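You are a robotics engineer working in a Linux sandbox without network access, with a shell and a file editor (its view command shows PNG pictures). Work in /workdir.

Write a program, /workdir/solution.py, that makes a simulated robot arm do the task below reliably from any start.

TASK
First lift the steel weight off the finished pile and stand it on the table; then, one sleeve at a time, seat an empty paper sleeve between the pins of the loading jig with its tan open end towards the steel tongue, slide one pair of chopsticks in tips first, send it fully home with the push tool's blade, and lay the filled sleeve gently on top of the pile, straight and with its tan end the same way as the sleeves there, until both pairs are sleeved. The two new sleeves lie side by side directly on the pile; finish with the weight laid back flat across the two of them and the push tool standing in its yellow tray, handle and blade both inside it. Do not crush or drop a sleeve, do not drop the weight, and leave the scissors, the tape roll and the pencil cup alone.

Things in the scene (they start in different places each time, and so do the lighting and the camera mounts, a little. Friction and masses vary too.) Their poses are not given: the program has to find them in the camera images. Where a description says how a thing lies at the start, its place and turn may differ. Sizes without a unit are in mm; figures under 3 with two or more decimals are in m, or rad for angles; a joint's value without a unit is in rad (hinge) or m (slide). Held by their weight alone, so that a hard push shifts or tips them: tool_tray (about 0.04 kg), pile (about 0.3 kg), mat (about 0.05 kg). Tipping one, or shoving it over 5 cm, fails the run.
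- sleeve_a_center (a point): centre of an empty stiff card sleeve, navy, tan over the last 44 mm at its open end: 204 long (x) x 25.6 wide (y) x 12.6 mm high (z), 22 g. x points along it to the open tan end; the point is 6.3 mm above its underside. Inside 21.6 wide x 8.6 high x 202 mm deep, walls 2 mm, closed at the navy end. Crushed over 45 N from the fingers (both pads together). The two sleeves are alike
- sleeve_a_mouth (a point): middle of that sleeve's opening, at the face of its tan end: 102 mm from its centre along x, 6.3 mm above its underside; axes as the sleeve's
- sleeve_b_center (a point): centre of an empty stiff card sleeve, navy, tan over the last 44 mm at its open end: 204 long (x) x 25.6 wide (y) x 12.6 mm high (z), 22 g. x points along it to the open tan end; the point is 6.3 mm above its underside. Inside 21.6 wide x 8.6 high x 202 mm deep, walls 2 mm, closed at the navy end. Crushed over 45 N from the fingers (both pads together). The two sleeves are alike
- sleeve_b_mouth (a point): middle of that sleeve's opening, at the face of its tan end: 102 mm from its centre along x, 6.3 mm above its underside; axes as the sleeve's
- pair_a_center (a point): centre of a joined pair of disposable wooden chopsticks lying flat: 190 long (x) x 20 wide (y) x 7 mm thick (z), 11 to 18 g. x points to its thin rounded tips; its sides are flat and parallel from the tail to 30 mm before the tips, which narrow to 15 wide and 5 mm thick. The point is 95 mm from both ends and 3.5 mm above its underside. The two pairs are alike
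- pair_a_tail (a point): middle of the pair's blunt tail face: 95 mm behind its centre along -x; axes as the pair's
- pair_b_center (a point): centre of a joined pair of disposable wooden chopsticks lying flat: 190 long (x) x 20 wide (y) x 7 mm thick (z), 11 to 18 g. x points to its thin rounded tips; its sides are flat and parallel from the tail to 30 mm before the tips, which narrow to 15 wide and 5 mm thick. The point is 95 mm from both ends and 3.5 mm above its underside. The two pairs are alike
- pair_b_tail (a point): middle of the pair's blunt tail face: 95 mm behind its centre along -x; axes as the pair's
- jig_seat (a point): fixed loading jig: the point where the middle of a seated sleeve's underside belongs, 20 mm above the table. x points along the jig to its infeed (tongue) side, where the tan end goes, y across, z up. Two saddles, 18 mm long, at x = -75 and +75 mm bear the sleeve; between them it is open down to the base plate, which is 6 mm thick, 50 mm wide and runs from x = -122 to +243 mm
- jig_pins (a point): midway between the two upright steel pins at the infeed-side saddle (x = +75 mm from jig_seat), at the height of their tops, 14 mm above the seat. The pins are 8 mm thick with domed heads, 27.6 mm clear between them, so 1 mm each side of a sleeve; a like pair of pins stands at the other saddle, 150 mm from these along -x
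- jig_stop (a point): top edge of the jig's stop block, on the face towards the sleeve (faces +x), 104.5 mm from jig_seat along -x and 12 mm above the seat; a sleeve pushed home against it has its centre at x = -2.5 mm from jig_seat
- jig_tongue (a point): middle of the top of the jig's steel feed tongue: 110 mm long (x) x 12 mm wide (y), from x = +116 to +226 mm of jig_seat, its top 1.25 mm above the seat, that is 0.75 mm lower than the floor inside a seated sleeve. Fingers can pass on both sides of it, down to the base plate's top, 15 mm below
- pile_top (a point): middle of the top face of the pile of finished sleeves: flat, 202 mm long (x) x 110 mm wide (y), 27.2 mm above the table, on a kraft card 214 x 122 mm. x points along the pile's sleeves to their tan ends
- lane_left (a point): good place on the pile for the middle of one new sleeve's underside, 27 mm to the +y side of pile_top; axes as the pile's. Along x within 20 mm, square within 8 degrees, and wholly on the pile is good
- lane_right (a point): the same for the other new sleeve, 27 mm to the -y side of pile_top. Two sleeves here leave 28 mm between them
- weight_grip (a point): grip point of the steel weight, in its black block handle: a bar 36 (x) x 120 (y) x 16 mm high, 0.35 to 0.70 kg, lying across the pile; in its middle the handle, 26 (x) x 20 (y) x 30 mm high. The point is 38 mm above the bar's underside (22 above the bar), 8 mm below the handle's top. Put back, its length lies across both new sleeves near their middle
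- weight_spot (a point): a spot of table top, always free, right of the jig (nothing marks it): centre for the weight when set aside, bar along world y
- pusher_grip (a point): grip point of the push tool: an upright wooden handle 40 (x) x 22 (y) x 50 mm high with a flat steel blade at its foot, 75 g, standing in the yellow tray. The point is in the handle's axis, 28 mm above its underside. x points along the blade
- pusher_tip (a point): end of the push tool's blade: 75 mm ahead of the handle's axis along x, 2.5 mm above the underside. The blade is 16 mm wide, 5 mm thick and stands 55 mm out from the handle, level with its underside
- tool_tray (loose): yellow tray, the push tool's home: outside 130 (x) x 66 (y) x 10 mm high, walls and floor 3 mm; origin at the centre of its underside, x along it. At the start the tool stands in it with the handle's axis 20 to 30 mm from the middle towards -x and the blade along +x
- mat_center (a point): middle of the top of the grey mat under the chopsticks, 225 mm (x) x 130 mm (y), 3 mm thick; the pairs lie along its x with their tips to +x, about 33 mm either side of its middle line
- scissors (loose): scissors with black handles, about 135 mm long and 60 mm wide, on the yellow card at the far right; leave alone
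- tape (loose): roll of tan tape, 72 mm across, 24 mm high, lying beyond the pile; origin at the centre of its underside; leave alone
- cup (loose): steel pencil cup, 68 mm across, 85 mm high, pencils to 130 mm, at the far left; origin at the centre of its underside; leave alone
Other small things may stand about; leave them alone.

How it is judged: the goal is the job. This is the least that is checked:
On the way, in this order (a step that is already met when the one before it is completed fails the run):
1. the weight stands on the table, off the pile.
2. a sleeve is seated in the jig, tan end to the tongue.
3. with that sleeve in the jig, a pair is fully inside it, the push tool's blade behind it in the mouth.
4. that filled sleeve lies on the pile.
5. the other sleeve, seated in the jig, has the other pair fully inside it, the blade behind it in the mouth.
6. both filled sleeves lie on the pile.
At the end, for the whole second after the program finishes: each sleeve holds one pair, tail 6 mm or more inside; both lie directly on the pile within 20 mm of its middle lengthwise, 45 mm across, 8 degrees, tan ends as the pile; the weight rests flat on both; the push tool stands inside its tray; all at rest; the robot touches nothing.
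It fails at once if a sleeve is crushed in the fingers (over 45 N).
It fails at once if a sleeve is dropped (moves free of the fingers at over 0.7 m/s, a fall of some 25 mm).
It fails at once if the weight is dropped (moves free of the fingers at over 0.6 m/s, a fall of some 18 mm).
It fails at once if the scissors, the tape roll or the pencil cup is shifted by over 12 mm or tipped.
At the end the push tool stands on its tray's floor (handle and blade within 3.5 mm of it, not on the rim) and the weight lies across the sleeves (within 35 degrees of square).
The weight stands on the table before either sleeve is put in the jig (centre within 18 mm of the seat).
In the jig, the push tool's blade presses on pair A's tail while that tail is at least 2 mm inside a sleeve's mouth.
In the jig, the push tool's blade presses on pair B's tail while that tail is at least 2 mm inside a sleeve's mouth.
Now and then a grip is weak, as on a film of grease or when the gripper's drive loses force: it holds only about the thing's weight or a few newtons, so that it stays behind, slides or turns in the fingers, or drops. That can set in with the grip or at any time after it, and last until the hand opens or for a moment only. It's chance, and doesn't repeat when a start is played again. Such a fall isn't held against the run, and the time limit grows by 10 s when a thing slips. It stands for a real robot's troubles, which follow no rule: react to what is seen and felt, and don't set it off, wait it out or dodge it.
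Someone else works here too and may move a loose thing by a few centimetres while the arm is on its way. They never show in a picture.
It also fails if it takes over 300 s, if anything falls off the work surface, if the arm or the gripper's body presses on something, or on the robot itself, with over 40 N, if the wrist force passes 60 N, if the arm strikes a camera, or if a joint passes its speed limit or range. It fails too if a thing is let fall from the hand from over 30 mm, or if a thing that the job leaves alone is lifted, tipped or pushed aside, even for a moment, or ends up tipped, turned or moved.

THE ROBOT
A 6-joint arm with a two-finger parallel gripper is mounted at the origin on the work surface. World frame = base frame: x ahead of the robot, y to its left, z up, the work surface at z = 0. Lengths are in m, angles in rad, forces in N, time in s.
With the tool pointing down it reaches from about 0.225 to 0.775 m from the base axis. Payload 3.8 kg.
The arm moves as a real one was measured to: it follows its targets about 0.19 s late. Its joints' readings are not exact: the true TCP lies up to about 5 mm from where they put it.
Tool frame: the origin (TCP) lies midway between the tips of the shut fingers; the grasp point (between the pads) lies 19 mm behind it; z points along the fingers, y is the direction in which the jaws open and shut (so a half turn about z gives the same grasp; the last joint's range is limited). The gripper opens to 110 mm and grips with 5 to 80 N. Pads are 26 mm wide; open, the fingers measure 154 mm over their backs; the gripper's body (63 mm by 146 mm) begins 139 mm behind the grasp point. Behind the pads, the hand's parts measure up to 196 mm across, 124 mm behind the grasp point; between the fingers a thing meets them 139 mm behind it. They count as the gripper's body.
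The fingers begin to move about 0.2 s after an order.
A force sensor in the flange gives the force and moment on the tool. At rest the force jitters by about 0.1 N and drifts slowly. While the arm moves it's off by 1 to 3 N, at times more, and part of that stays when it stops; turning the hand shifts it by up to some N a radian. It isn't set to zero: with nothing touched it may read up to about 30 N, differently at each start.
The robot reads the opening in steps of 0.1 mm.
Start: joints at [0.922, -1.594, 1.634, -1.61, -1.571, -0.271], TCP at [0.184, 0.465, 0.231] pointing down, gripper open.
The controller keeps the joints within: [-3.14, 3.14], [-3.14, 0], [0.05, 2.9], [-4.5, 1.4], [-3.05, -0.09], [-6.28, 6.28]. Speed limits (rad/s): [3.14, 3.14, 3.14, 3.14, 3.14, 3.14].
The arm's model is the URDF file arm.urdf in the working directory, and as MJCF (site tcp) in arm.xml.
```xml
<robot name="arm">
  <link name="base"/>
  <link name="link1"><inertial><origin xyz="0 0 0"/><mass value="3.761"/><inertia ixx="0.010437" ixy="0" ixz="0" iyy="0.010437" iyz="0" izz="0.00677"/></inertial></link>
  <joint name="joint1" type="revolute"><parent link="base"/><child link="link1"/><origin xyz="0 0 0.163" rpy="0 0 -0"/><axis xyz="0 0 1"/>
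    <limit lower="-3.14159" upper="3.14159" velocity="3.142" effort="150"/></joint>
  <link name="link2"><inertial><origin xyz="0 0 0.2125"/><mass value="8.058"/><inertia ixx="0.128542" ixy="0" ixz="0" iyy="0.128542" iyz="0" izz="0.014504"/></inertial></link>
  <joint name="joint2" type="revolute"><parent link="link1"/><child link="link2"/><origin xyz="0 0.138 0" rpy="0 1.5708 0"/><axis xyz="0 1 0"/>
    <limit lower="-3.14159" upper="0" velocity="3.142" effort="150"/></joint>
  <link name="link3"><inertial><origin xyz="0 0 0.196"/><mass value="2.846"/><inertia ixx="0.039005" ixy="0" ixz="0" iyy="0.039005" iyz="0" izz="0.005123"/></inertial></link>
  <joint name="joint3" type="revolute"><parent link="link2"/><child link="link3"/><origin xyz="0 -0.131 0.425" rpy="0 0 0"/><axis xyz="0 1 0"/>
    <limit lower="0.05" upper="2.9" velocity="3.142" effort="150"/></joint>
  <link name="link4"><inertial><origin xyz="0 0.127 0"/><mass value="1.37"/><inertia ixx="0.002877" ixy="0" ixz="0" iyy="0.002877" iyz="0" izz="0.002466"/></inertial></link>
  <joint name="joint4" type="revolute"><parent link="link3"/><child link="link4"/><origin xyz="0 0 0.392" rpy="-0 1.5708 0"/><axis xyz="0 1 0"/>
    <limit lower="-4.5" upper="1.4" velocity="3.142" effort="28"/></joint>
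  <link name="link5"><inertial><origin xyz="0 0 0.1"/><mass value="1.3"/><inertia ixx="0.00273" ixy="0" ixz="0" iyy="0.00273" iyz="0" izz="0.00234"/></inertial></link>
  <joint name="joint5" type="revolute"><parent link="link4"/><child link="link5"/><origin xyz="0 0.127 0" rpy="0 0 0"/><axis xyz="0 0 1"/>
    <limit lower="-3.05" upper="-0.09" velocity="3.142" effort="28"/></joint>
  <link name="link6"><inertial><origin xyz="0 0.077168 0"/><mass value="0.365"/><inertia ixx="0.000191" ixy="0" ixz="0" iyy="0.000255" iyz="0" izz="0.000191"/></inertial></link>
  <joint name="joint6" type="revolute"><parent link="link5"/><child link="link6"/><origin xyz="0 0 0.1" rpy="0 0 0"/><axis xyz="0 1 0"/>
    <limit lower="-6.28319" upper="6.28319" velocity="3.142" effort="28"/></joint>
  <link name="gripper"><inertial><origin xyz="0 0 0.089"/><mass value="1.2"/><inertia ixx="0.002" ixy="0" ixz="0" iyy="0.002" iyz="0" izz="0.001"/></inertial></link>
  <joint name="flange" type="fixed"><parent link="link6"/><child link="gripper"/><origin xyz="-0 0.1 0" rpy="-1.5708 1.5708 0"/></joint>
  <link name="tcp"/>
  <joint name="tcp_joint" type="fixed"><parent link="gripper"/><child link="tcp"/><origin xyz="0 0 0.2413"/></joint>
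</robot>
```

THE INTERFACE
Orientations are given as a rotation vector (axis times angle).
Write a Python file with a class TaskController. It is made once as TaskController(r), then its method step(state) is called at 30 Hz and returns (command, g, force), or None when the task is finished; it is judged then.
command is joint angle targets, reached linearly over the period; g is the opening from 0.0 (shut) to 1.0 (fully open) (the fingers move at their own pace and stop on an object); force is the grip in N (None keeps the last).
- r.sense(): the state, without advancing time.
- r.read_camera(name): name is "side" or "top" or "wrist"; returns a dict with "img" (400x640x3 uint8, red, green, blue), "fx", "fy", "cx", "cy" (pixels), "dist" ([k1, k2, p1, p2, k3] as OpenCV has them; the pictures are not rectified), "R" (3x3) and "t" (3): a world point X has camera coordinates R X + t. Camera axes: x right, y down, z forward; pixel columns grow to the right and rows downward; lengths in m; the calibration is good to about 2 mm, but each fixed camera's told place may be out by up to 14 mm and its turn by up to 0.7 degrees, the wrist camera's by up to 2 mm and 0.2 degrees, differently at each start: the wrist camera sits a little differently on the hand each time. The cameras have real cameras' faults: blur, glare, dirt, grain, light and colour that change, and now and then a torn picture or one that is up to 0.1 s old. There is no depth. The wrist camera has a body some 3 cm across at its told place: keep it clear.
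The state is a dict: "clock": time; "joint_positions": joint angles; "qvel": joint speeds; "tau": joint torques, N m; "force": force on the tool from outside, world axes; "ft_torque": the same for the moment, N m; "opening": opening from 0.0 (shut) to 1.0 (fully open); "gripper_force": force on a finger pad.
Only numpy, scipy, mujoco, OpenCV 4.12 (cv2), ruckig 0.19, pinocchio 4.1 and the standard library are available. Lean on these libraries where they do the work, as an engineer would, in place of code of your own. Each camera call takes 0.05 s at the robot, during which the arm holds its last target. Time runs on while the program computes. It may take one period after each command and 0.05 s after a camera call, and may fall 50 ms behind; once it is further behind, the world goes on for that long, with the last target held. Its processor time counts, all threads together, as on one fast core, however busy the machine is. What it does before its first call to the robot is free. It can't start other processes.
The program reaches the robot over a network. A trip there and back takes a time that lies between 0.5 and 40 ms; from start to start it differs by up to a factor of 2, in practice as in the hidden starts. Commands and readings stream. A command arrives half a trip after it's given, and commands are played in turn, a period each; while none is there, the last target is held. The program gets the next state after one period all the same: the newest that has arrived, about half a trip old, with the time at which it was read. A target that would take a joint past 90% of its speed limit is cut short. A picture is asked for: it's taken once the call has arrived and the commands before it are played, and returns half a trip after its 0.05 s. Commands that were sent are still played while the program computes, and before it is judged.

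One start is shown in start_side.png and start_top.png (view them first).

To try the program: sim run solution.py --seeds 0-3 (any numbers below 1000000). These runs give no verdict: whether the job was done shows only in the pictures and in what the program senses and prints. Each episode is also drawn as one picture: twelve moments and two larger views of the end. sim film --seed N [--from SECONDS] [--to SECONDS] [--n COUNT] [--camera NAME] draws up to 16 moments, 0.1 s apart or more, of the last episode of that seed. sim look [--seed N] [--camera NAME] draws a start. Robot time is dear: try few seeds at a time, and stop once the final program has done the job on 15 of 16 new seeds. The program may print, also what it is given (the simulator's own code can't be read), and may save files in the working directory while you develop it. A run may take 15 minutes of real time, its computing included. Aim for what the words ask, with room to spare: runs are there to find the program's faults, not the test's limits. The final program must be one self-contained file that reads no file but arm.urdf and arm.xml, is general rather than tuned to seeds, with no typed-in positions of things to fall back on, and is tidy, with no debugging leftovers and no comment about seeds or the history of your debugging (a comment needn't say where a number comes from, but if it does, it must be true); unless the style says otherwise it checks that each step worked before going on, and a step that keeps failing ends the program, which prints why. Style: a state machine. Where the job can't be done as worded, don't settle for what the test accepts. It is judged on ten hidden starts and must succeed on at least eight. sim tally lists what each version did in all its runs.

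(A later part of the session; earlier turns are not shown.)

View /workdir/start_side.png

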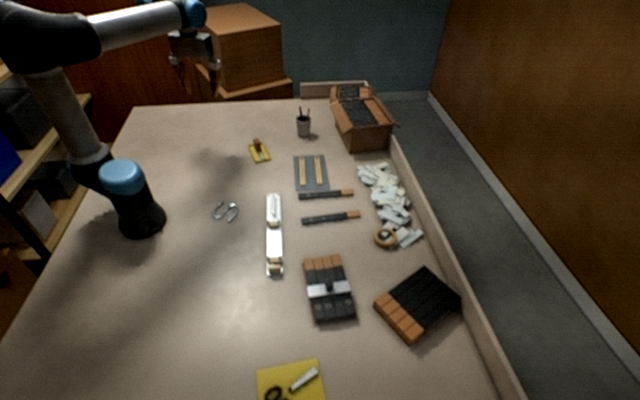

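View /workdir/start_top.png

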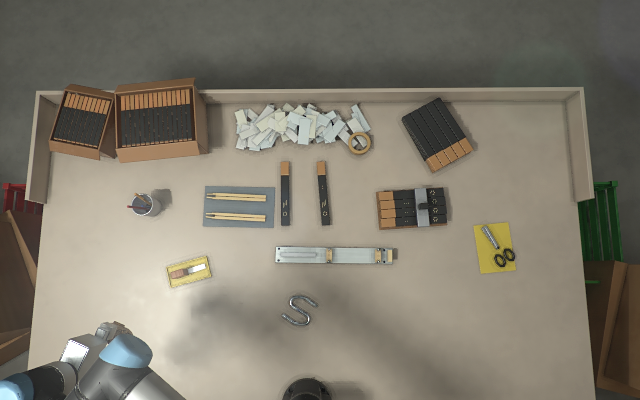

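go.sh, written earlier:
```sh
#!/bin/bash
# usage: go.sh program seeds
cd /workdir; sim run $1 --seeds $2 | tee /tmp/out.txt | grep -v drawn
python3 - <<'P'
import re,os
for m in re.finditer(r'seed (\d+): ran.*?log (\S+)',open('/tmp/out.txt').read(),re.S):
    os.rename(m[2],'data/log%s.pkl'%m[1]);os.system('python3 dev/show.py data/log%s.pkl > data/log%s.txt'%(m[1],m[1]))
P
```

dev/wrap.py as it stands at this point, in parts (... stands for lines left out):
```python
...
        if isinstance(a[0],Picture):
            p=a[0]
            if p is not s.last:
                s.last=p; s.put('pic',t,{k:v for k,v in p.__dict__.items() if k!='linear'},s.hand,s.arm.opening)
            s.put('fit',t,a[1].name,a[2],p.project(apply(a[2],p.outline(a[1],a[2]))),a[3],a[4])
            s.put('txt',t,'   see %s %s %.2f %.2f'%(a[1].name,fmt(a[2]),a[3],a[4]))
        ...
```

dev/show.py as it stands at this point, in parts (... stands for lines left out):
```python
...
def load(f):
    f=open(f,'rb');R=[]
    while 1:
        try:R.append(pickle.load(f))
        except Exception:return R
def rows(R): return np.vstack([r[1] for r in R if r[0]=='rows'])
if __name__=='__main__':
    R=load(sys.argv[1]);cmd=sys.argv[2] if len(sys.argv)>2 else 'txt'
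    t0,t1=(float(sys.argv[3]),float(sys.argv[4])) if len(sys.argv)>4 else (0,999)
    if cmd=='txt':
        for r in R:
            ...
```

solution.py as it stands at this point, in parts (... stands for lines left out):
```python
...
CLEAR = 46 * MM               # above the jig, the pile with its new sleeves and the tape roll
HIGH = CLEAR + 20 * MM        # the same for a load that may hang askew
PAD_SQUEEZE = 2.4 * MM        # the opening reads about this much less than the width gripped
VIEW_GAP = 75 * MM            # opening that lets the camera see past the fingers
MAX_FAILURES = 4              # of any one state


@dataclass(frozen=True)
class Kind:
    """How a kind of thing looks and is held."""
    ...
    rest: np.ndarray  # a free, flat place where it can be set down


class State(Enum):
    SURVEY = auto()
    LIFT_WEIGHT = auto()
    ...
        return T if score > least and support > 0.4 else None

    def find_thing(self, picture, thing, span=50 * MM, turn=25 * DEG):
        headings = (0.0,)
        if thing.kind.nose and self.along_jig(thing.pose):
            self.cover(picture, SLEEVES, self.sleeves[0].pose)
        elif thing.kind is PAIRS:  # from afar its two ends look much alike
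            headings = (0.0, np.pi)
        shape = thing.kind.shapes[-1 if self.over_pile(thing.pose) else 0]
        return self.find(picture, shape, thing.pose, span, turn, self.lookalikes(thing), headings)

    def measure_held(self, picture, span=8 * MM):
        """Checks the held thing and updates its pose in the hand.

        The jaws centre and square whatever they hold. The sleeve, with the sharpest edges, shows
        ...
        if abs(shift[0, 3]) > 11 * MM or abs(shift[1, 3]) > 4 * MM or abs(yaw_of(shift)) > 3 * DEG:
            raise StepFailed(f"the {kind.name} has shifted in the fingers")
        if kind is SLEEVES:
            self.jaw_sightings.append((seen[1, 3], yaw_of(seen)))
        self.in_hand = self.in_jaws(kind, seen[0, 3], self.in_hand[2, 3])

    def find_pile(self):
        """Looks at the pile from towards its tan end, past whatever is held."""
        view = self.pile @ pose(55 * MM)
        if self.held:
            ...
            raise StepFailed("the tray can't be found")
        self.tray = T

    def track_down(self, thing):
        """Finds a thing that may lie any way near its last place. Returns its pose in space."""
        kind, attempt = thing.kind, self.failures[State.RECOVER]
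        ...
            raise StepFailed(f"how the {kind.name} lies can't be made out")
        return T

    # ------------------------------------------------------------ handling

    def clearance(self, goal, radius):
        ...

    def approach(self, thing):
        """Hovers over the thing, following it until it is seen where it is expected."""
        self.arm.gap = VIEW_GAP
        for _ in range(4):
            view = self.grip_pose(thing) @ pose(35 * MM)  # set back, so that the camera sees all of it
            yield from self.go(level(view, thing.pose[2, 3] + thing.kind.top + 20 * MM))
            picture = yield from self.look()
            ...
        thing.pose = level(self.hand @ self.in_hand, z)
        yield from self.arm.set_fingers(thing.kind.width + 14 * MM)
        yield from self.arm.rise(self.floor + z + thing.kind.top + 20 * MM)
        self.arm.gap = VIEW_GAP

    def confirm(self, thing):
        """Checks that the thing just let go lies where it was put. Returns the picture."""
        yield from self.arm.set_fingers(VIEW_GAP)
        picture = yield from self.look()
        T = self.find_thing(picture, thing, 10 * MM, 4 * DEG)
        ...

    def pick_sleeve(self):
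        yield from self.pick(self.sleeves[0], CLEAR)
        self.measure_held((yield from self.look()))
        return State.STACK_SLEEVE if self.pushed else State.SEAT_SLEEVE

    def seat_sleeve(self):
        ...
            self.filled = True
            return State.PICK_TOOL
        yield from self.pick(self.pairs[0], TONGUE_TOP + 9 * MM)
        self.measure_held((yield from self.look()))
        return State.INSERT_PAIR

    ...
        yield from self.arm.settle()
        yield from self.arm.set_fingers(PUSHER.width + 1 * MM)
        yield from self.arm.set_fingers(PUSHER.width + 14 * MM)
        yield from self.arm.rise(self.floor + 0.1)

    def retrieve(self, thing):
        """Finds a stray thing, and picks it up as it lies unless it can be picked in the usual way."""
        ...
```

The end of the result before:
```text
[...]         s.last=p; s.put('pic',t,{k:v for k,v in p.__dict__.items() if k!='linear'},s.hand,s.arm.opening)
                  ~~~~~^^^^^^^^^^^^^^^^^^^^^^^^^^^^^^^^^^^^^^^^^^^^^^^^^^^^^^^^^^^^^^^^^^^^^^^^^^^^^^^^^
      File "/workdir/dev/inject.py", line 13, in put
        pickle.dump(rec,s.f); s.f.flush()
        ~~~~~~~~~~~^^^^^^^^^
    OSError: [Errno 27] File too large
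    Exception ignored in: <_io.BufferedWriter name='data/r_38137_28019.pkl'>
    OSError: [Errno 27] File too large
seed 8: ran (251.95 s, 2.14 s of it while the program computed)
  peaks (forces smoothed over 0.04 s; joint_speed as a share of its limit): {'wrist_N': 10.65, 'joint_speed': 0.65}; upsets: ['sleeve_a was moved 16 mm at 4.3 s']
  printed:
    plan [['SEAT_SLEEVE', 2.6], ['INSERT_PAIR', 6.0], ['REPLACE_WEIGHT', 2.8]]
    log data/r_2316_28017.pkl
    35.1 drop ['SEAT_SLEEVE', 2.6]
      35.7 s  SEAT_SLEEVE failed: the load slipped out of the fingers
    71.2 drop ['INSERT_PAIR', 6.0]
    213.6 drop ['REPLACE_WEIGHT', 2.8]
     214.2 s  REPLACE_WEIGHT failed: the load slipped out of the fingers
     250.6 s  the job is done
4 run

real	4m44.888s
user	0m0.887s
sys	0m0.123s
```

```bash
cd /workdir; ls data; [ -f data/r_3092_28014.pkl ] && mv data/r_3092_28014.pkl data/log2.pkl;  [ -f data/r_38137_28019.pkl ] && mv data/r_38137_28019.pkl data/log6.pkl; cat /tmp/out.txt | grep -E "^seed|log data" | cut -c1-60; for f in data/log{2,5,6,8}.pkl; do python3 dev/show.py $f txt 0 0.1 | sed -n 2p; done
```

```text
claim0
claim1
claim2
claim3
log11.pkl
log11.txt
log2.pkl
log2.txt
log3.pkl
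log3.txt
log4.pkl
log4.txt
log5.pkl
log5.txt
log6.pkl
log6.txt
log7.pkl
log7.txt
log8.pkl
log8.txt
r_3092_28014.pkl
r_38137_28019.pkl
s_18563.pkl
s_48417.pkl
s_49983.pkl
s_61890.pkl
top
seed 2: stopped at 278.88 s: the program stopped with an err
    log data/r_3092_28014.pkl
seed 5: ran (289.62 s, 2.07 s of it while the program comput
    log data/r_15971_28018.pkl
seed 6: stopped at 242.55 s: the program stopped with an err
    log data/r_38137_28019.pkl
seed 8: ran (251.95 s, 2.14 s of it while the program comput
    log data/r_2316_28017.pkl
seed 2 drawn, picture: /workdir/pics/film_24_2.png
seed 5 drawn, picture: /workdir/pics/film_24_5.png
seed 6 drawn, picture: /workdir/pics/film_24_6.png
seed 8 drawn, picture: /workdir/pics/film_24_8.png
   0.0    see jig [458.0 -138.0 0.0 | 85.64 p0.00] 0.82 1.00
   0.0    see jig [430.0 -87.0 0.0 | 87.35 p0.00] 0.65 1.00
   0.0    see jig [428.0 -168.0 0.0 | 88.83 p0.00] 0.80 1.00
   0.0    see jig [430.0 -48.0 0.0 | 92.03 p0.00] 0.85 1.00
```

```bash
cd /workdir; S="python3 dev/show.py"; $S data/log2.pkl txt 54 70; $S data/log2.pkl txt 95 125;$S data/log2.pkl txt 158 185; echo ==5; $S data/log5.pkl txt 74 100; $S data/log5.pkl txt 131 152;$S data/log5.pkl txt 251 275; echo ==6; $S data/log6.pkl txt 119 156;$S data/log6.pkl txt 167 200; echo ==8; $S data/log8.pkl txt 35 52; $S data/log8.pkl txt 70 80;$S data/log8.pkl txt 214 236
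for a in "2 96 109" "2 158 167" "5 132 140" "6 120 140" "6 167 192" ; do set -- $a; python3 dev/show.py data/log$1.pkl pics $2 $3 1.2; cp /tmp/a.png /tmp/p_$1_$2.png; done
python3 - <<'E'
import cv2,numpy as np
def tiles(k):
    im=cv2.imread('/tmp/p_%s.png'%k);return [t for y in range(0,im.shape[0],350) for x in range(0,im.shape[1],288) for t in [im[y:y+350,x:x+288]] if t.any()]
T=sum((tiles(k) for k in ('2_96','2_158','5_132','6_120','6_167')),[])
while len(T)%7:T.append(T[0]*0)
cv2.imwrite('/tmp/a.png',np.vstack([np.hstack(T[i:i+7]) for i in range(0,len(T),7)]))
E
```

View /tmp/a.png

```text
  54.1 INSERT_PAIR failed: the load slipped out of the fingers
  54.1 RECOVER
  55.8    see pair [454.3 67.3 24.0 | -93.76 p0.00] 0.69 0.00
  58.6    see pair [454.3 65.7 20.2 | -94.41 p1.22] 0.69 0.98
  58.6    see pair [454.3 65.7 20.2 | -94.41 p1.22] 0.69 0.98
  58.6    found [454.3 65.7 20.2 | -94.41 p1.22] 1.4079 0.0213
  58.6 PICK_PAIR
  60.6    see pair [451.5 31.4 21.2 | -94.42 p0.00] 0.70 0.75
  62.2    see pair [454.4 64.6 21.2 | -94.33 p0.00] 0.61 0.85
  63.8    see pair [454.3 65.7 21.2 | -94.32 p0.00] 0.84 0.96
  66.8    grip 0.0175 21.9994
  67.5    see pair [452.9 66.3 30.2 | -93.33 p0.00] 0.77 0.76
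  67.5    held [-6.4 2.0 -0.8 | -179.03 p0.00]
  67.5 INSERT_PAIR
  68.4    see pair [457.7 65.9 30.2 | -92.83 p0.00] 0.51 0.76
  68.4    held [-7.9 1.9 -0.8 | -179.15 p0.00]
  68.4    see sleeve [445.6 -137.8 20.0 | 85.95 p0.00] 0.80 0.80
  68.4    mouth one [102.4 -0.3 0.0 | -0.36 p0.00]
  68.4    mouth two [102.4 -0.3 0.0 | -0.36 p0.00]
  95.8 PUSH_HOME failed: the grip has gone weak
  95.8 RECOVER
  99.1    see push tool [448.6 -59.2 3.0 | -87.84 p0.00] 0.59 0.00
 102.0    see push tool [453.3 -57.7 -1.2 | -88.22 p-6.67] 0.59 0.45
 102.0    see push tool [453.3 -57.7 -1.2 | -88.22 p-6.67] 0.59 0.45
 102.0 RECOVER failed: how the push tool lies can't be made out
 102.0 RECOVER
 103.8    see push tool [457.6 34.8 24.0 | -95.34 p0.00] 0.65 0.00
 106.6    see push tool [457.1 34.4 20.2 | -93.67 p0.00] 0.65 0.65
 106.6    see push tool [457.1 34.4 20.2 | -93.67 p0.00] 0.65 0.65
 106.6    found [457.1 34.4 20.2 | -93.67 p0.00] 0.0033 0.0030
 113.2    grip 0.0197 69.9982
 117.5    see tray [420.9 278.2 0.0 | -90.10 p0.00] 0.43 0.84
 120.3    early -0.0007
 121.6 PICK_TOOL
 122.7    see push tool [420.7 304.1 3.0 | -90.20 p0.00] 0.77 0.90
 158.1 STACK_SLEEVE failed: the load slipped out of the fingers
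 158.1 RECOVER
 159.9    see sleeve's print [533.3 -284.2 27.2 | 82.62 p0.00] 0.50 0.97
 159.9    found [533.3 -284.2 27.2 | 82.62 p0.00] 0.0000 0.0272
 159.9 PICK_SLEEVE
 161.2    see sleeve's print [533.4 -284.0 27.2 | 82.77 p0.00] 0.67 1.00
 164.4    floor 0.0033
 165.5    grip 0.0235 14.7932
 166.4    see sleeve [525.9 -283.7 45.9 | 80.85 p0.00] 0.42 0.54
 166.4    held [-0.7 8.1 -1.5 | -1.95 p0.00]
 166.4 PICK_SLEEVE failed: the sleeve has shifted in the fingers
 166.4 RECOVER
 171.8    early 0.0033
 173.5 PICK_SLEEVE
 175.4    see sleeve [635.1 -53.7 0.0 | -6.63 p0.00] 0.82 1.00
 178.8    floor 0.0035
 179.8    grip 0.0233 14.8621
 181.0    see sleeve [634.9 -53.8 45.9 | -6.51 p0.00] 0.81 1.00
 181.0    held [-0.2 0.4 -1.6 | 0.09 p0.00]
 181.0 STACK_SLEEVE
 183.2    see pile [563.1 -290.5 0.0 | 83.61 p0.00] 0.78 0.81
==5
  74.6 PUSH_HOME failed: the grip has gone weak
  74.6 RECOVER
  77.9    see push tool [441.1 195.8 24.0 | -93.50 p0.00] 0.71 0.00
  80.7    see push tool [439.8 191.1 7.9 | -91.38 p14.64] 0.71 0.97
  80.7    see push tool [439.8 191.1 7.9 | -91.38 p14.64] 0.71 0.97
  80.7    found [439.8 191.1 7.9 | -91.38 p14.64] 14.6503 0.0030
  87.2    grip 0.0197 69.9932
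  90.7    see tray [416.2 358.1 0.0 | -79.68 p0.00] 0.87 0.84
  93.5    early 0.0080
  95.2 PICK_TOOL
  96.3    see push tool [414.2 370.3 3.0 | -79.56 p0.00] 0.97 0.94
 131.5 STACK_SLEEVE failed: the load slipped out of the fingers
 131.5 RECOVER
 133.1    see sleeve's print [532.7 -189.1 27.2 | 84.55 p0.00] 0.81 0.93
 133.1    found [532.7 -189.1 27.2 | 84.55 p0.00] 0.0000 0.0272
 133.1 PICK_SLEEVE
 134.4    see sleeve's print [532.9 -189.4 27.2 | 84.68 p0.00] 0.90 1.00
 137.7    floor 0.0031
 138.7    grip 0.0235 14.6684
 139.6    see sleeve [534.1 -190.3 45.9 | 84.29 p0.00] 0.19 0.21
 139.6 PICK_SLEEVE failed: the sleeve isn't lying level in the fingers
 139.6 RECOVER
 144.8    early 0.0005
 145.9 PICK_SLEEVE
 147.8    see sleeve [641.4 -38.9 0.0 | 6.76 p0.00] 0.96 0.89
 151.2    floor 0.0037
 251.8 REPLACE_WEIGHT failed: the load slipped out of the fingers
 251.8 RECOVER
 253.0    see weight [532.8 -204.2 24.0 | -99.36 p0.00] 0.97 0.00
 255.7    see weight [530.9 -201.2 39.6 | 81.14 p0.66] 0.97 0.84
 255.7    see weight [530.9 -201.2 39.6 | 81.14 p0.66] 0.97 0.84
 255.7    found [530.9 -201.2 39.6 | 81.14 p0.66] 3.2869 0.0000
 262.0    grip 0.0174 74.9934
 268.2    early -0.0009
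 269.4 INSPECT_PILE
 271.0    see pile [537.0 -243.4 0.0 | 83.76 p0.00] 0.77 0.54
 271.0    see sleeve's print [508.3 -243.4 27.2 | 84.07 p0.00] 0.73 1.00
 271.0    lane [-3.1 28.5 27.2 | 0.31 p0.00]
 271.0    see sleeve's print [562.5 -248.9 27.2 | 84.34 p0.00] 0.70 0.97
 271.0    lane [-2.7 -26.0 27.2 | 0.58 p0.00]
 271.0 FETCH_WEIGHT
 272.7    see weight [369.9 -309.4 0.0 | 82.89 p0.00] 0.90 0.77
==6
 119.3 RETURN_TOOL
 119.9 RETURN_TOOL failed: the grip has gone weak
 119.9 RECOVER
 123.4    see push tool [567.5 305.7 24.0 | 149.80 p0.00] 0.60 0.00
 127.3    see push tool [582.0 308.8 8.8 | 163.58 p-0.00] 0.60 0.28
 127.3    see push tool [582.0 308.8 8.8 | 163.58 p-0.00] 0.60 0.28
 127.3 RECOVER failed: how the push tool lies can't be made out
 127.3 RECOVER
 129.2    see push tool [446.5 223.7 24.0 | 71.80 p0.00] 0.62 0.00
 132.6    see push tool [444.8 223.9 4.7 | 86.10 p0.00] 0.62 0.52
 132.6    see push tool [444.8 223.9 4.7 | 86.10 p0.00] 0.62 0.52
 132.6 RECOVER failed: how the push tool lies can't be made out
 132.6 RECOVER
 134.2    see push tool [446.5 222.7 3.0 | -88.70 p0.00] 0.74 0.00
 138.8    see push tool [443.2 222.2 1.5 | -87.16 p-0.00] 0.74 0.98
 138.8    see push tool [443.2 222.2 1.5 | -87.16 p-0.00] 0.74 0.98
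 138.8    found [443.2 222.2 1.5 | -87.16 p-0.00] 0.0037 0.0030
 138.8 PICK_TOOL
 140.3    see push tool [443.2 221.9 3.0 | -87.05 p0.00] 0.63 0.94
 144.6    grip 0.0192 69.9982
 145.5    see push tool [443.1 221.9 17.9 | -86.23 p0.00] 0.52 0.84
 145.5    held [3.0 0.8 -12.0 | -179.18 p0.00]
 145.5 RETURN_TOOL
 147.9    see tray [466.9 368.4 0.0 | -75.50 p0.00] 0.88 1.00
 150.7    early 0.0037
 153.2    see push tool [460.5 395.3 3.0 | -75.40 p0.00] 0.91 0.95
 153.2    see tray [466.8 368.1 0.0 | -75.43 p0.00] 0.83 0.92
 153.2    in tray [47.86 11.8 ]
 153.2 PICK_SLEEVE
 167.1 STACK_SLEEVE failed: the load slipped out of the fingers
 167.1 RECOVER
 168.9    see sleeve's print [662.1 -233.5 27.2 | 87.54 p0.00] 0.56 0.76
 168.9    found [662.1 -233.5 27.2 | 87.54 p0.00] 0.0000 0.0272
 168.9 PICK_SLEEVE
 170.6    see sleeve's print [622.2 -238.3 27.2 | 78.46 p0.00] 0.36 0.61
 171.8    see sleeve's print [664.0 -236.4 27.2 | 87.62 p0.00] 0.39 0.81
 173.0    see sleeve's print [621.7 -237.4 27.2 | 79.26 p0.00] 0.44 0.67
 174.3    see sleeve's print [664.1 -236.5 27.2 | 87.59 p0.00] 0.45 0.78
 174.3 PICK_SLEEVE failed: the sleeve isn't where it was
 174.3 RECOVER
 175.7    see sleeve's print [636.8 -238.4 27.2 | 84.07 p0.00] 0.41 0.67
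 175.7    see sleeve [792.1 -352.5 24.0 | -151.86 p0.00] 0.53 0.00
 175.7 RECOVER failed: the place is out of reach
 175.7 RECOVER
 176.8    see sleeve's print [629.4 -243.1 27.2 | 91.50 p0.00] 0.40 0.33
 176.8    see sleeve [790.1 -350.5 24.0 | -151.86 p0.00] 0.56 0.00
 176.8 RECOVER failed: the place is out of reach
 176.8 RECOVER
 177.9    see sleeve's print [627.9 -236.1 27.2 | 87.77 p0.00] 0.47 0.53
 177.9    found [627.9 -236.1 27.2 | 87.77 p0.00] 0.0000 0.0272
 177.9 PICK_SLEEVE
 179.4    see sleeve's print [664.5 -236.4 27.2 | 87.72 p0.00] 0.40 0.83
 180.6    see sleeve's print [621.6 -237.9 27.2 | 79.28 p0.00] 0.39 0.61
 181.9    see sleeve's print [664.1 -236.4 27.2 | 87.56 p0.00] 0.54 0.82
 183.1    see sleeve's print [622.3 -238.0 27.2 | 78.56 p0.00] 0.45 0.65
 183.1 PICK_SLEEVE failed: the sleeve isn't where it was
 183.1 RECOVER
 184.7    see sleeve's print [628.4 -242.8 27.2 | 91.40 p0.00] 0.45 0.43
 184.7    see sleeve [496.3 -166.0 3.0 | 93.47 p0.00] 0.80 0.00
 187.5    see sleeve [496.1 -166.9 4.7 | 93.63 p-0.00] 0.80 0.94
 187.5    see sleeve [496.1 -166.9 4.7 | 93.63 p-0.00] 0.80 0.94
 187.5    found [496.1 -166.9 4.7 | 93.63 p-0.00] 0.0010 0.0000
 187.5 PICK_SLEEVE
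 189.4    see sleeve [496.0 -167.2 0.0 | 93.66 p0.00] 0.71 0.92
 192.8    floor 0.0026
 193.8    grip 0.0234 14.5192
 195.0    see sleeve [496.1 -167.3 45.9 | 93.56 p0.00] 0.68 0.98
 195.0    held [-0.1 0.6 -1.5 | -0.12 p0.00]
 195.0 SEAT_SLEEVE
 196.4    see sleeve [431.7 -160.7 46.0 | 88.94 p0.00] 0.64 0.86
 196.4    held [-0.0 0.6 -1.5 | 0.03 p0.00]
==8
  35.7 SEAT_SLEEVE failed: the load slipped out of the fingers
  35.7 RECOVER
  37.4    see sleeve's print [510.6 -239.1 27.2 | 87.58 p0.00] 0.28 0.50
  37.4    see sleeve [429.2 -44.8 24.0 | 92.54 p0.00] 0.82 0.00
  40.2    see sleeve [429.1 -43.4 24.5 | 92.44 p0.23] 0.82 0.86
  40.2    see sleeve [429.1 -43.4 24.5 | 92.44 p0.23] 0.82 0.86
  40.2    found [429.1 -43.4 24.5 | 92.44 p0.23] 0.4484 0.0200
  40.2 MEASURE_JIG
  41.8    see jig [429.8 -42.0 0.0 | 92.39 p0.00] 0.75 0.78
  43.4    see jig [429.1 -42.6 0.0 | 92.54 p0.00] 0.83 0.85
  45.0    see jig [429.8 -41.6 0.0 | 92.36 p0.00] 0.73 0.76
  45.0    jig [429.4 -41.9 0.0 | 92.59 p0.00]
  45.0 PICK_SLEEVE
  46.1    see sleeve [429.4 -45.4 20.0 | 92.55 p0.00] 0.83 0.72
  49.4    grip 0.0235 14.0000
  50.4    see sleeve [429.3 -41.2 45.9 | 92.41 p0.00] 0.75 0.78
  50.4    held [4.3 -0.6 -1.5 | -0.22 p0.00]
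  50.4 SEAT_SLEEVE
  50.9    see sleeve [429.5 -41.1 46.0 | 92.49 p0.00] 0.75 0.78
  50.9    held [4.2 -0.7 -1.5 | -0.22 p0.00]
  71.2    early 0.0019
  78.4    see pair [423.6 71.8 21.2 | -87.30 p0.00] 0.75 0.98
  78.4 PICK_TOOL
 214.2 REPLACE_WEIGHT failed: the load slipped out of the fingers
 214.2 RECOVER
 215.4    see weight [567.8 -304.9 24.0 | 85.21 p0.00] 0.92 0.00
 218.1    see weight [567.8 -305.0 40.2 | 87.02 p0.39] 0.92 0.87
 218.1    see weight [567.8 -305.0 40.2 | 87.02 p0.39] 0.92 0.87
 218.1    found [567.8 -305.0 40.2 | 87.02 p0.39] 0.5428 0.0000
 224.5    grip 0.0175 74.9911
 230.5    early -0.0006
 231.7 INSPECT_PILE
 233.3    see pile [568.3 -297.1 0.0 | 88.02 p0.00] 0.69 0.43
 233.3    see sleeve's print [539.6 -297.0 27.2 | 87.62 p0.00] 0.68 0.95
 233.3    lane [-0.8 28.7 27.2 | -0.40 p0.00]
 233.3    see sleeve's print [593.8 -302.3 27.2 | 87.98 p0.00] 0.76 0.90
 233.3    lane [-4.3 -25.7 27.2 | -0.04 p0.00]
 233.3 FETCH_WEIGHT
 235.0    see weight [407.5 -268.5 0.0 | 88.25 p0.00] 0.96 0.84
```

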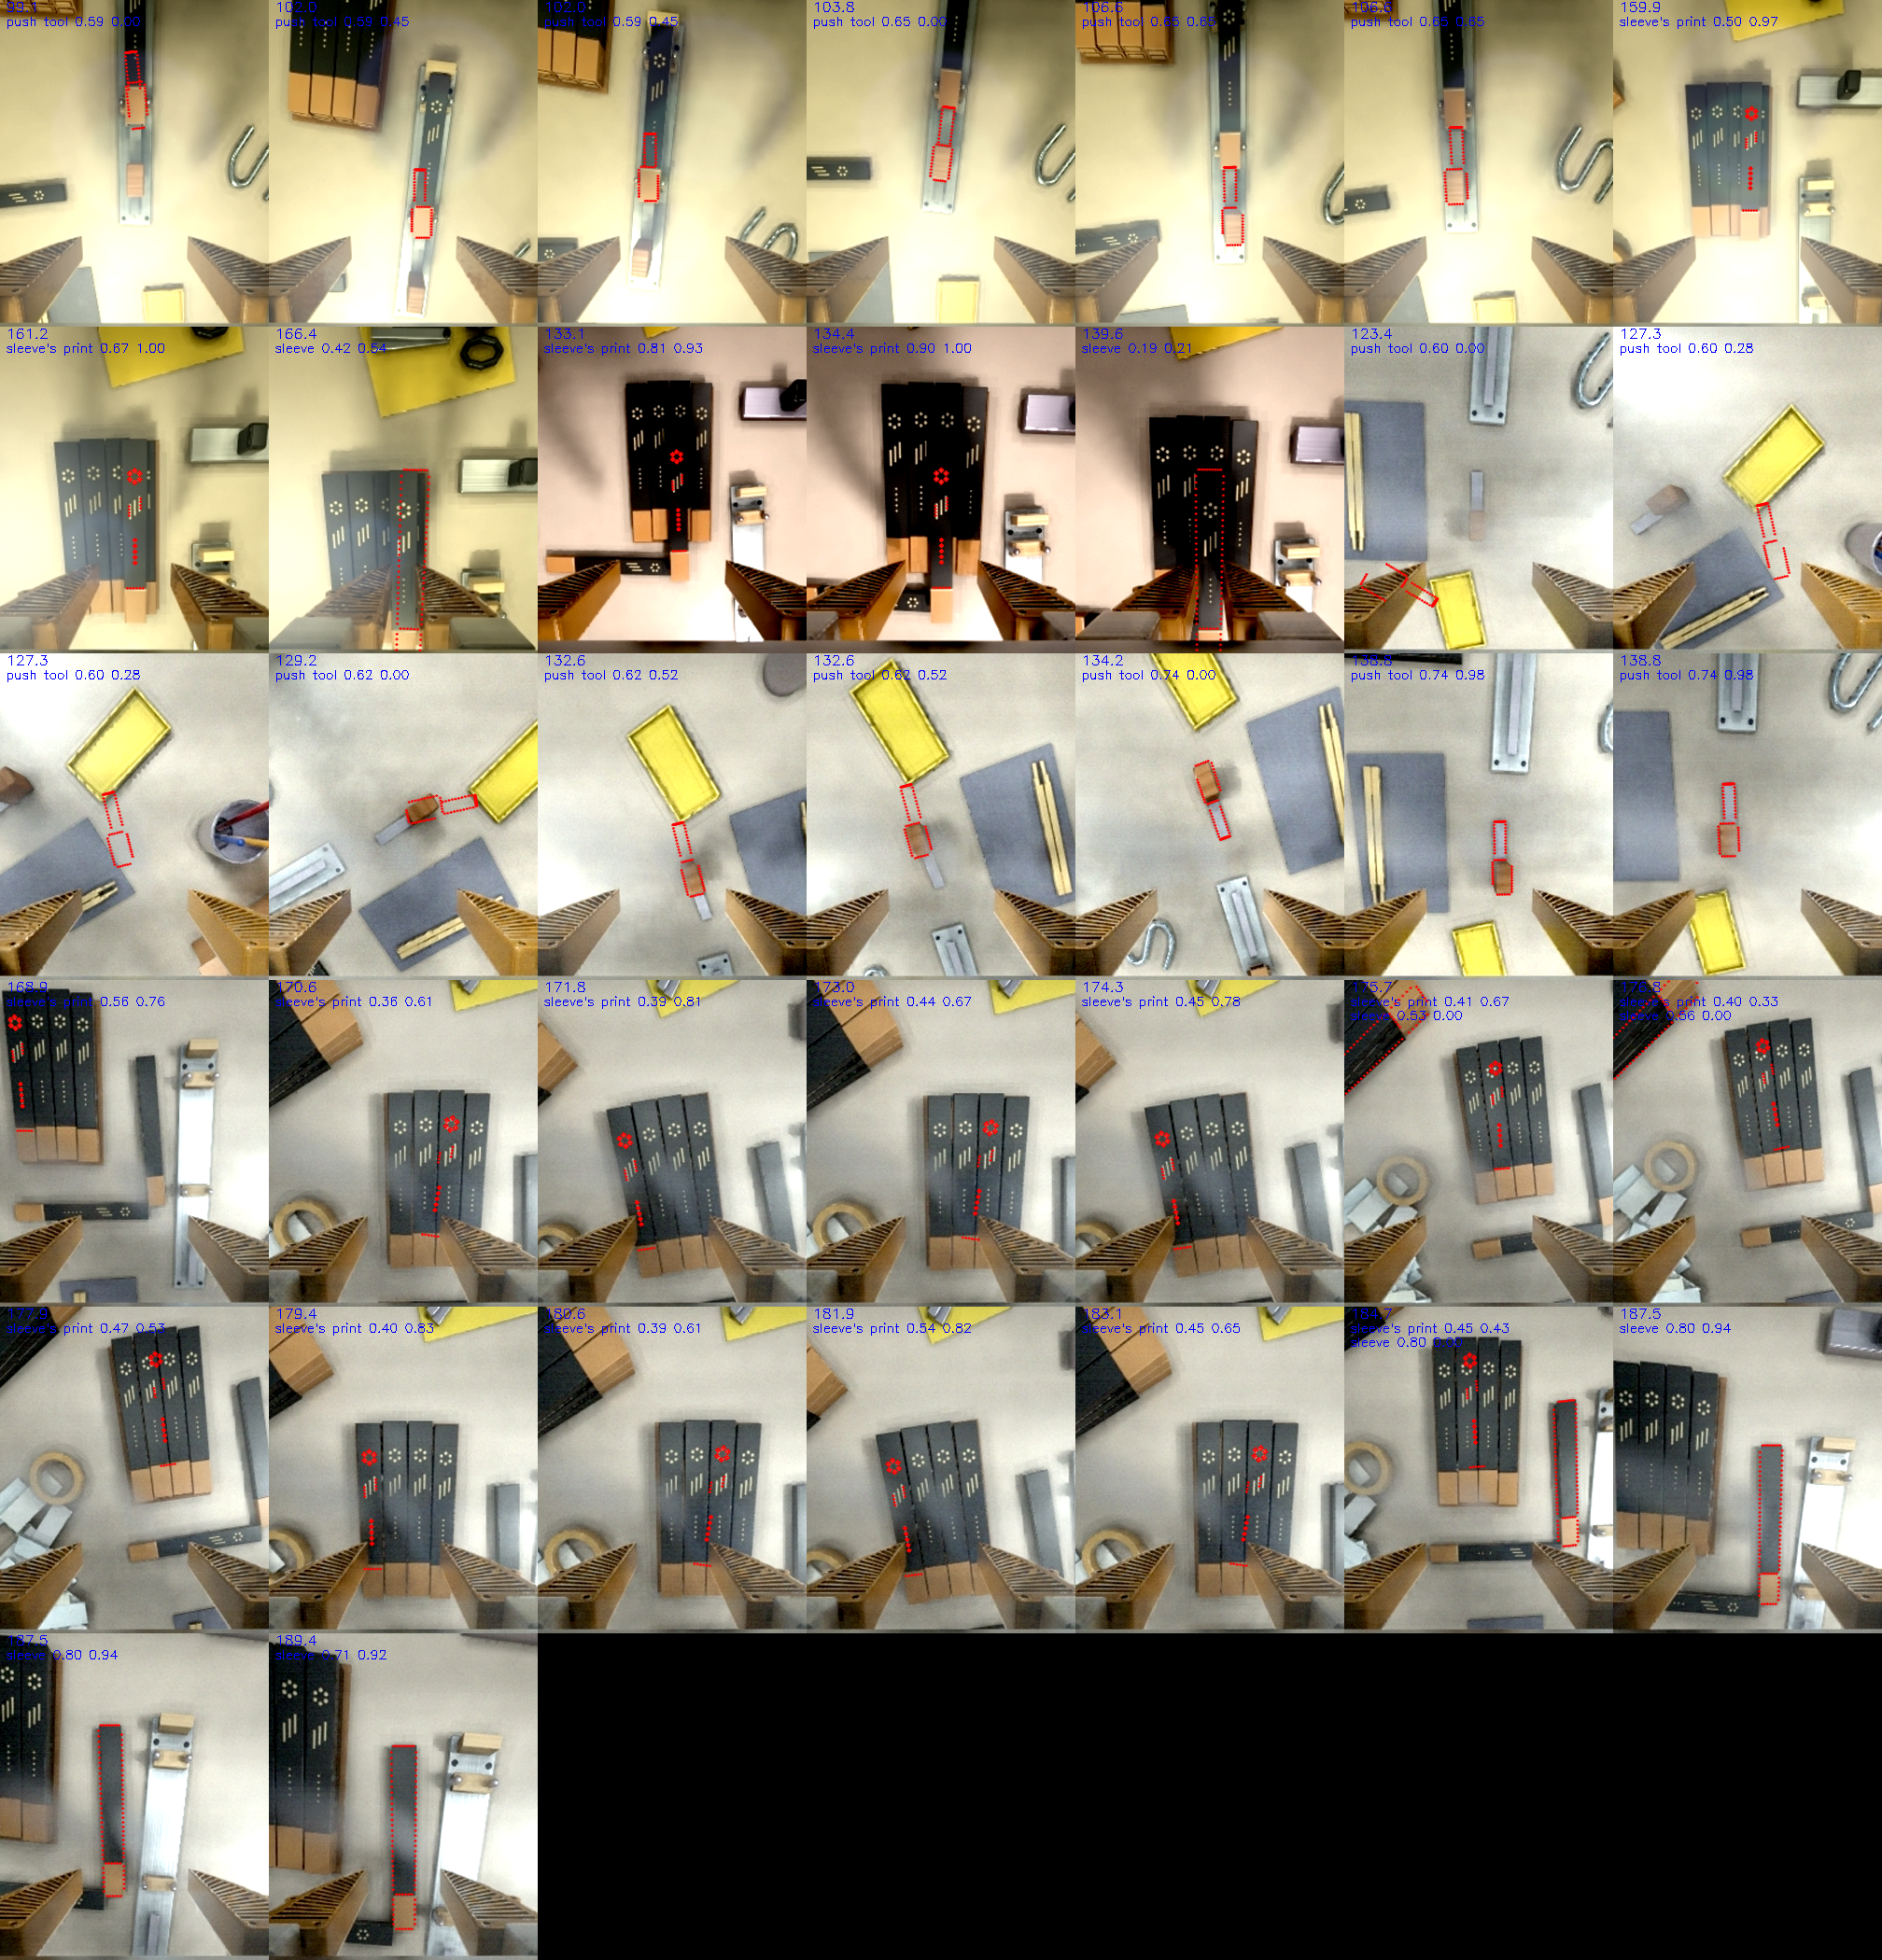

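```bash
cd /workdir; python3 - <<'E'
s=open('solution.py').read()
def rep(a,b,n=1):
    global s
    assert s.count(a)>=1,a
    s=s.replace(a,b)
a=s.index('@dataclass(frozen=True)');b=s.index('class State(')
s=s[:a]+'''@dataclass(frozen=True, eq=False)
class Kind:
    """How a kind of thing looks and is held."""
    name: str
    shapes: tuple              # as seen on the table, and on the pile if that differs
    hand: np.ndarray           # the gripping hand's pose in the thing's frame
    top: float
    width: float
    force: float
    ledge: float = 0.0         # height on the thing at which lowered fingertips come to rest
    nose: float = 0.0          # x of the end that goes into a sleeve
    view_gap: float = 75 * MM  # opening with which the camera sees past the fingers
    set_back: float = 35 * MM  # how far behind the grip the hand hovers to see all of it


SLEEVES = Kind("sleeve", (SLEEVE, SLEEVE_PRINT), pose(z=1.5 * MM),
               top=SLEEVE_HEIGHT, width=25.6 * MM, force=14.0)
PAIRS = Kind("pair", (PAIR,), pose(-7 * MM, 0, 0.8 * MM, np.pi),
             top=7 * MM, width=20 * MM, force=22.0, nose=PAIR_HALF)
WEIGHT = Kind("weight", (WEIGHT_ON_TABLE, WEIGHT_ON_PILE), pose(z=25 * MM),
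              top=46 * MM, width=20 * MM, force=75.0, ledge=16 * MM)
# The pencil cup may stand just behind the tool's tray, so the hand stays narrow and forward there.
PUSHER = Kind("push tool", (TOOL,), pose(3 * MM, 0, 12 * MM, np.pi),
              top=50 * MM, width=22 * MM, force=70.0, nose=BLADE_TIP, view_gap=46 * MM, set_back=0.0)


@dataclass(eq=False)
class Thing:
    kind: Kind
    pose: np.ndarray       # where it was last seen or put
    rest: np.ndarray       # a free, flat place where it can be set down
    print_up: bool = True  # a sleeve that fell may have turned over


'''+s[b:]
rep("VIEW_GAP = 75 * MM            # opening that lets the camera see past the fingers\n","OVER_PENCILS = 145 * MM\n")
rep("        self.arm.gap = VIEW_GAP\n        for _","        self.arm.gap = thing.kind.view_gap\n        for _")
rep("@ pose(35 * MM)  # set back, so that the camera sees all of it","@ pose(thing.kind.set_back)")
rep("        self.arm.gap = VIEW_GAP\n","        self.arm.gap = thing.kind.view_gap\n")
rep("set_fingers(VIEW_GAP)","set_fingers(thing.kind.view_gap)")
rep('''        headings = (0.0,)
        if thing.kind.nose and self.along_jig(thing.pose):
            self.cover(picture, SLEEVES, self.sleeves[0].pose)
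        elif thing.kind is PAIRS:  # from afar its two ends look much alike
            headings = (0.0, np.pi)
''','''        headings = (0.0,)
        if self.along_jig(thing.pose):
            span, turn = min(span, 12 * MM), min(turn, 4 * DEG)
            if thing.kind.nose:
                self.cover(picture, SLEEVES, self.sleeves[0].pose)
        elif thing.kind is PAIRS:  # from afar its two ends look much alike
            headings = (0.0, np.pi)
        elif not thing.print_up and self.over_pile(thing.pose):
            return thing.pose      # nothing of it stands out: it was felt to touch down there
''')
rep('''            self.jaw_sightings.append((seen[1, 3], yaw_of(seen)))
''','''            self.jaw_sightings.append((seen[1, 3], yaw_of(seen)))
            _, score, support = locate(picture, SLEEVE_PRINT, T, 4 * MM, 0.0)
            self.note("print", score, support)
            self.held.print_up = score > 0.3 and support > 0.7
''')
rep('''        self.measure_held((yield from self.look()))
        return State.STACK_SLEEVE if''','''        if not self.over_pile(self.hand):
            self.measure_held((yield from self.look()))
        return State.STACK_SLEEVE if''')
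a=s.index('    def track_down');b=s.index('    # ------------------------------------------------------------ handling')
s=s[:a]+'''    def spot_stray(self, picture, thing):
        """The rough pose and the shape of a stray thing: near where it was lost, or else further off."""
        kind = thing.kind
        if kind is SLEEVES:
            picture.hide(apply(self.pile, corners(-107, 107, -58, 58, 0, 27.2)))
        elif kind.nose and self.sleeves and self.along_jig(self.sleeves[0].pose):
            self.cover(picture, SLEEVES, self.sleeves[0].pose)
        for other in self.others(thing):
            self.cover(picture, kind, other.pose, margin=6)
        guesses = [(shape, level(self.lost_at, z)) for z in (3 * MM, 24 * MM)
                   for shape in (kind.shapes if kind is WEIGHT else kind.shapes[:1])]
        matches = [(*search(picture, shape, T, 40 * MM, 25 * DEG), shape) for shape, T in guesses]
        if max(score for _, score, _ in matches) < 0.45 or self.failures[State.RECOVER] % 2:
            matches += [(*search_widely(picture, shape, T, 0.12), shape) for shape, T in guesses]
        T, score, shape = max(matches, key=lambda match: match[1])
        self.note(picture, shape, T, score, 0)
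        if score < 0.3:
            raise StepFailed(f"the {kind.name} can't be found")
        if kind is WEIGHT and np.cos(yaw_of(T) - yaw_of(self.pile)) < 0:
            T = T @ pose(yaw=np.pi)
        return T, shape

    def track_down(self, thing):
        """Finds a stray thing. Returns its pose in space, tilt included."""
        kind = thing.kind
        self.arm.gap = FULL_OPENING
        above = pose(*self.lost_at[:2, 3], OVER_PENCILS, self.arm.target[3])
        yield from self.go(above @ pose((70 + 20 * self.failures[State.RECOVER]) * MM))
        picture = yield from self.look()
        if kind is SLEEVES:
            pile = self.find(picture, PILE, self.pile, least=0.45)
            self.pile = self.pile if pile is None else pile
            T, score, support = locate(picture, SLEEVE_PRINT, level(self.pile, PILE_TOP), 65 * MM, 30 * DEG,
                                       self.lookalikes(thing))
            self.note(picture, SLEEVE_PRINT, T, score, support)
            if score > 0.3 and support > 0.88 and self.over_pile(T) and \\
                    np.linalg.norm((T - self.lost_at)[:2, 3]) < 60 * MM:
                return T
        T, shape = self.spot_stray(picture, thing)
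        height = OVER_PENCILS if kind is PUSHER else kind.top + 55 * MM
        pictures = []
        for x, y in ((15 * MM, -28 * MM), (65 * MM, 28 * MM)):
            yield from self.go(level(T @ kind.hand, height) @ pose(x, y))
            pictures.append((yield from self.look()))
            if kind.nose and self.along_jig(level(T, SEAT)):
                self.cover(pictures[-1], SLEEVES, self.sleeves[0].pose)
        T, support = locate_in_space(pictures, shape, T, (0.0, np.pi) if kind is PAIRS else (0.0,))
        self.note(pictures[0], shape, T, 0, support)
        self.note(pictures[1], shape, T, 0, support)
        if support < 0.55:
            raise StepFailed(f"how the {kind.name} lies can't be made out")
        self.arm.gap = kind.view_gap
        yield from self.arm.wait(0.4)
        return T

'''+s[b:]
rep('''        kind = thing.kind
        self.arm.gap = FULL_OPENING
        above =''','''        kind = thing.kind
        yield from self.arm.rise(self.floor + OVER_PENCILS)
        self.arm.gap = FULL_OPENING
        above =''')
rep("        yield from self.arm.rise(self.floor + 0.1)\n","")
open('solution.py','w').write(s)
for f in ('dev/wrap.py','dev/inject.py'):
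    w=open(f).read()
    w=w.replace("s.put('pic',t,{k:v for k,v in p.__dict__.items() if k!='linear'},","s.put('pic',t,{k:(np.packbits(v) if k=='hidden' else v[:300] if k=='image' else v) for k,v in p.__dict__.items() if k!='linear'},")
    open(f,'w').write(w)
w=open('dev/show.py').read()
w=w.replace("        try:R.append(pickle.load(f))\n        except Exception:return R\n","""        try:R.append(pickle.load(f))
        except Exception:return R
        r=R[-1]
        if r[0]=='pic' and r[2]['hidden'].ndim==1:
            r[2]['hidden']=np.unpackbits(r[2]['hidden']).reshape(400,640);r[2]['image']=np.pad(r[2]['image'],((0,100),(0,0),(0,0)))
""")
open('dev/show.py','w').write(w)
E
sed -i 's/seed (\\d+): ran/seed (\\d+): (?:ran|stopped)/' dev/go.sh
cat > dev/plan.json <<'E'
[[["RETURN_TOOL",0.3],["STACK_SLEEVE",0.4]],
 [["PUSH_HOME",10.0],["STACK_SLEEVE",2.2]],
 [], []]
E
rm -rf data/claim*; time dev/go.sh dev/inject.py 6,9,12,13
```

```text
seed 6: ran (151.12 s, 2.4 s of it while the program computed)
  peaks (forces smoothed over 0.04 s; joint_speed as a share of its limit): {'wrist_N': 17.92, 'joint_speed': 0.7}
  printed:
    plan [['RETURN_TOOL', 0.3], ['STACK_SLEEVE', 0.4]]
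    log data/r_38137_29955.pkl
    86.5 drop ['RETURN_TOOL', 0.3]
      86.8 s  RETURN_TOOL failed: the grip has gone weak
    116.2 drop ['STACK_SLEEVE', 0.4]
     116.7 s  STACK_SLEEVE failed: the load slipped out of the fingers
     127.7 s  PICK_SLEEVE failed: the fingers landed on something beside the sleeve
     133.3 s  PICK_SLEEVE failed: the fingers landed on something beside the sleeve
     138.7 s  PICK_SLEEVE failed: the fingers landed on something beside the sleeve
     144.3 s  PICK_SLEEVE failed: the fingers landed on something beside the sleeve
     149.8 s  PICK_SLEEVE failed: the fingers landed on something beside the sleeve
     149.8 s  giving up: PICK_SLEEVE keeps failing
seed 9: ran (273.81 s, 1.99 s of it while the program computed)
  peaks (forces smoothed over 0.04 s; joint_speed as a share of its limit): {'wrist_N': 19.09, 'joint_speed': 0.7}; upsets: ['sleeve_a was moved 22 mm at 4.0 s']
  printed:
    plan [['PUSH_HOME', 10.0], ['STACK_SLEEVE', 2.2]]
    log data/r_39114_29956.pkl
      11.8 s  LIFT_WEIGHT failed: the grip on the weight is weak
    89.2 drop ['PUSH_HOME', 10.0]
      89.5 s  PUSH_HOME failed: the grip has gone weak
    148.6 drop ['STACK_SLEEVE', 2.2]
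     149.1 s  STACK_SLEEVE failed: the load slipped out of the fingers
     157.3 s  PICK_SLEEVE failed: the grip on the sleeve is weak
     272.5 s  the job is done
seed 12: ran (202.73 s, 1.87 s of it while the program computed)
  peaks (forces smoothed over 0.04 s; joint_speed as a share of its limit): {'wrist_N': 9.35, 'joint_speed': 0.68}
  printed:
    plan []
    log data/r_34435_29958.pkl
     201.4 s  the job is done
seed 13: ran (207.97 s, 1.77 s of it while the program computed)
  peaks (forces smoothed over 0.04 s; joint_speed as a share of its limit): {'wrist_N': 9.21, 'joint_speed': 0.69}; upsets: ['sleeve_a was moved 32 mm at 3.6 s']
  printed:
    plan []
    log data/r_21767_29959.pkl
     206.7 s  the job is done
4 run

real	4m24.964s
user	0m1.717s
sys	0m0.165s
```

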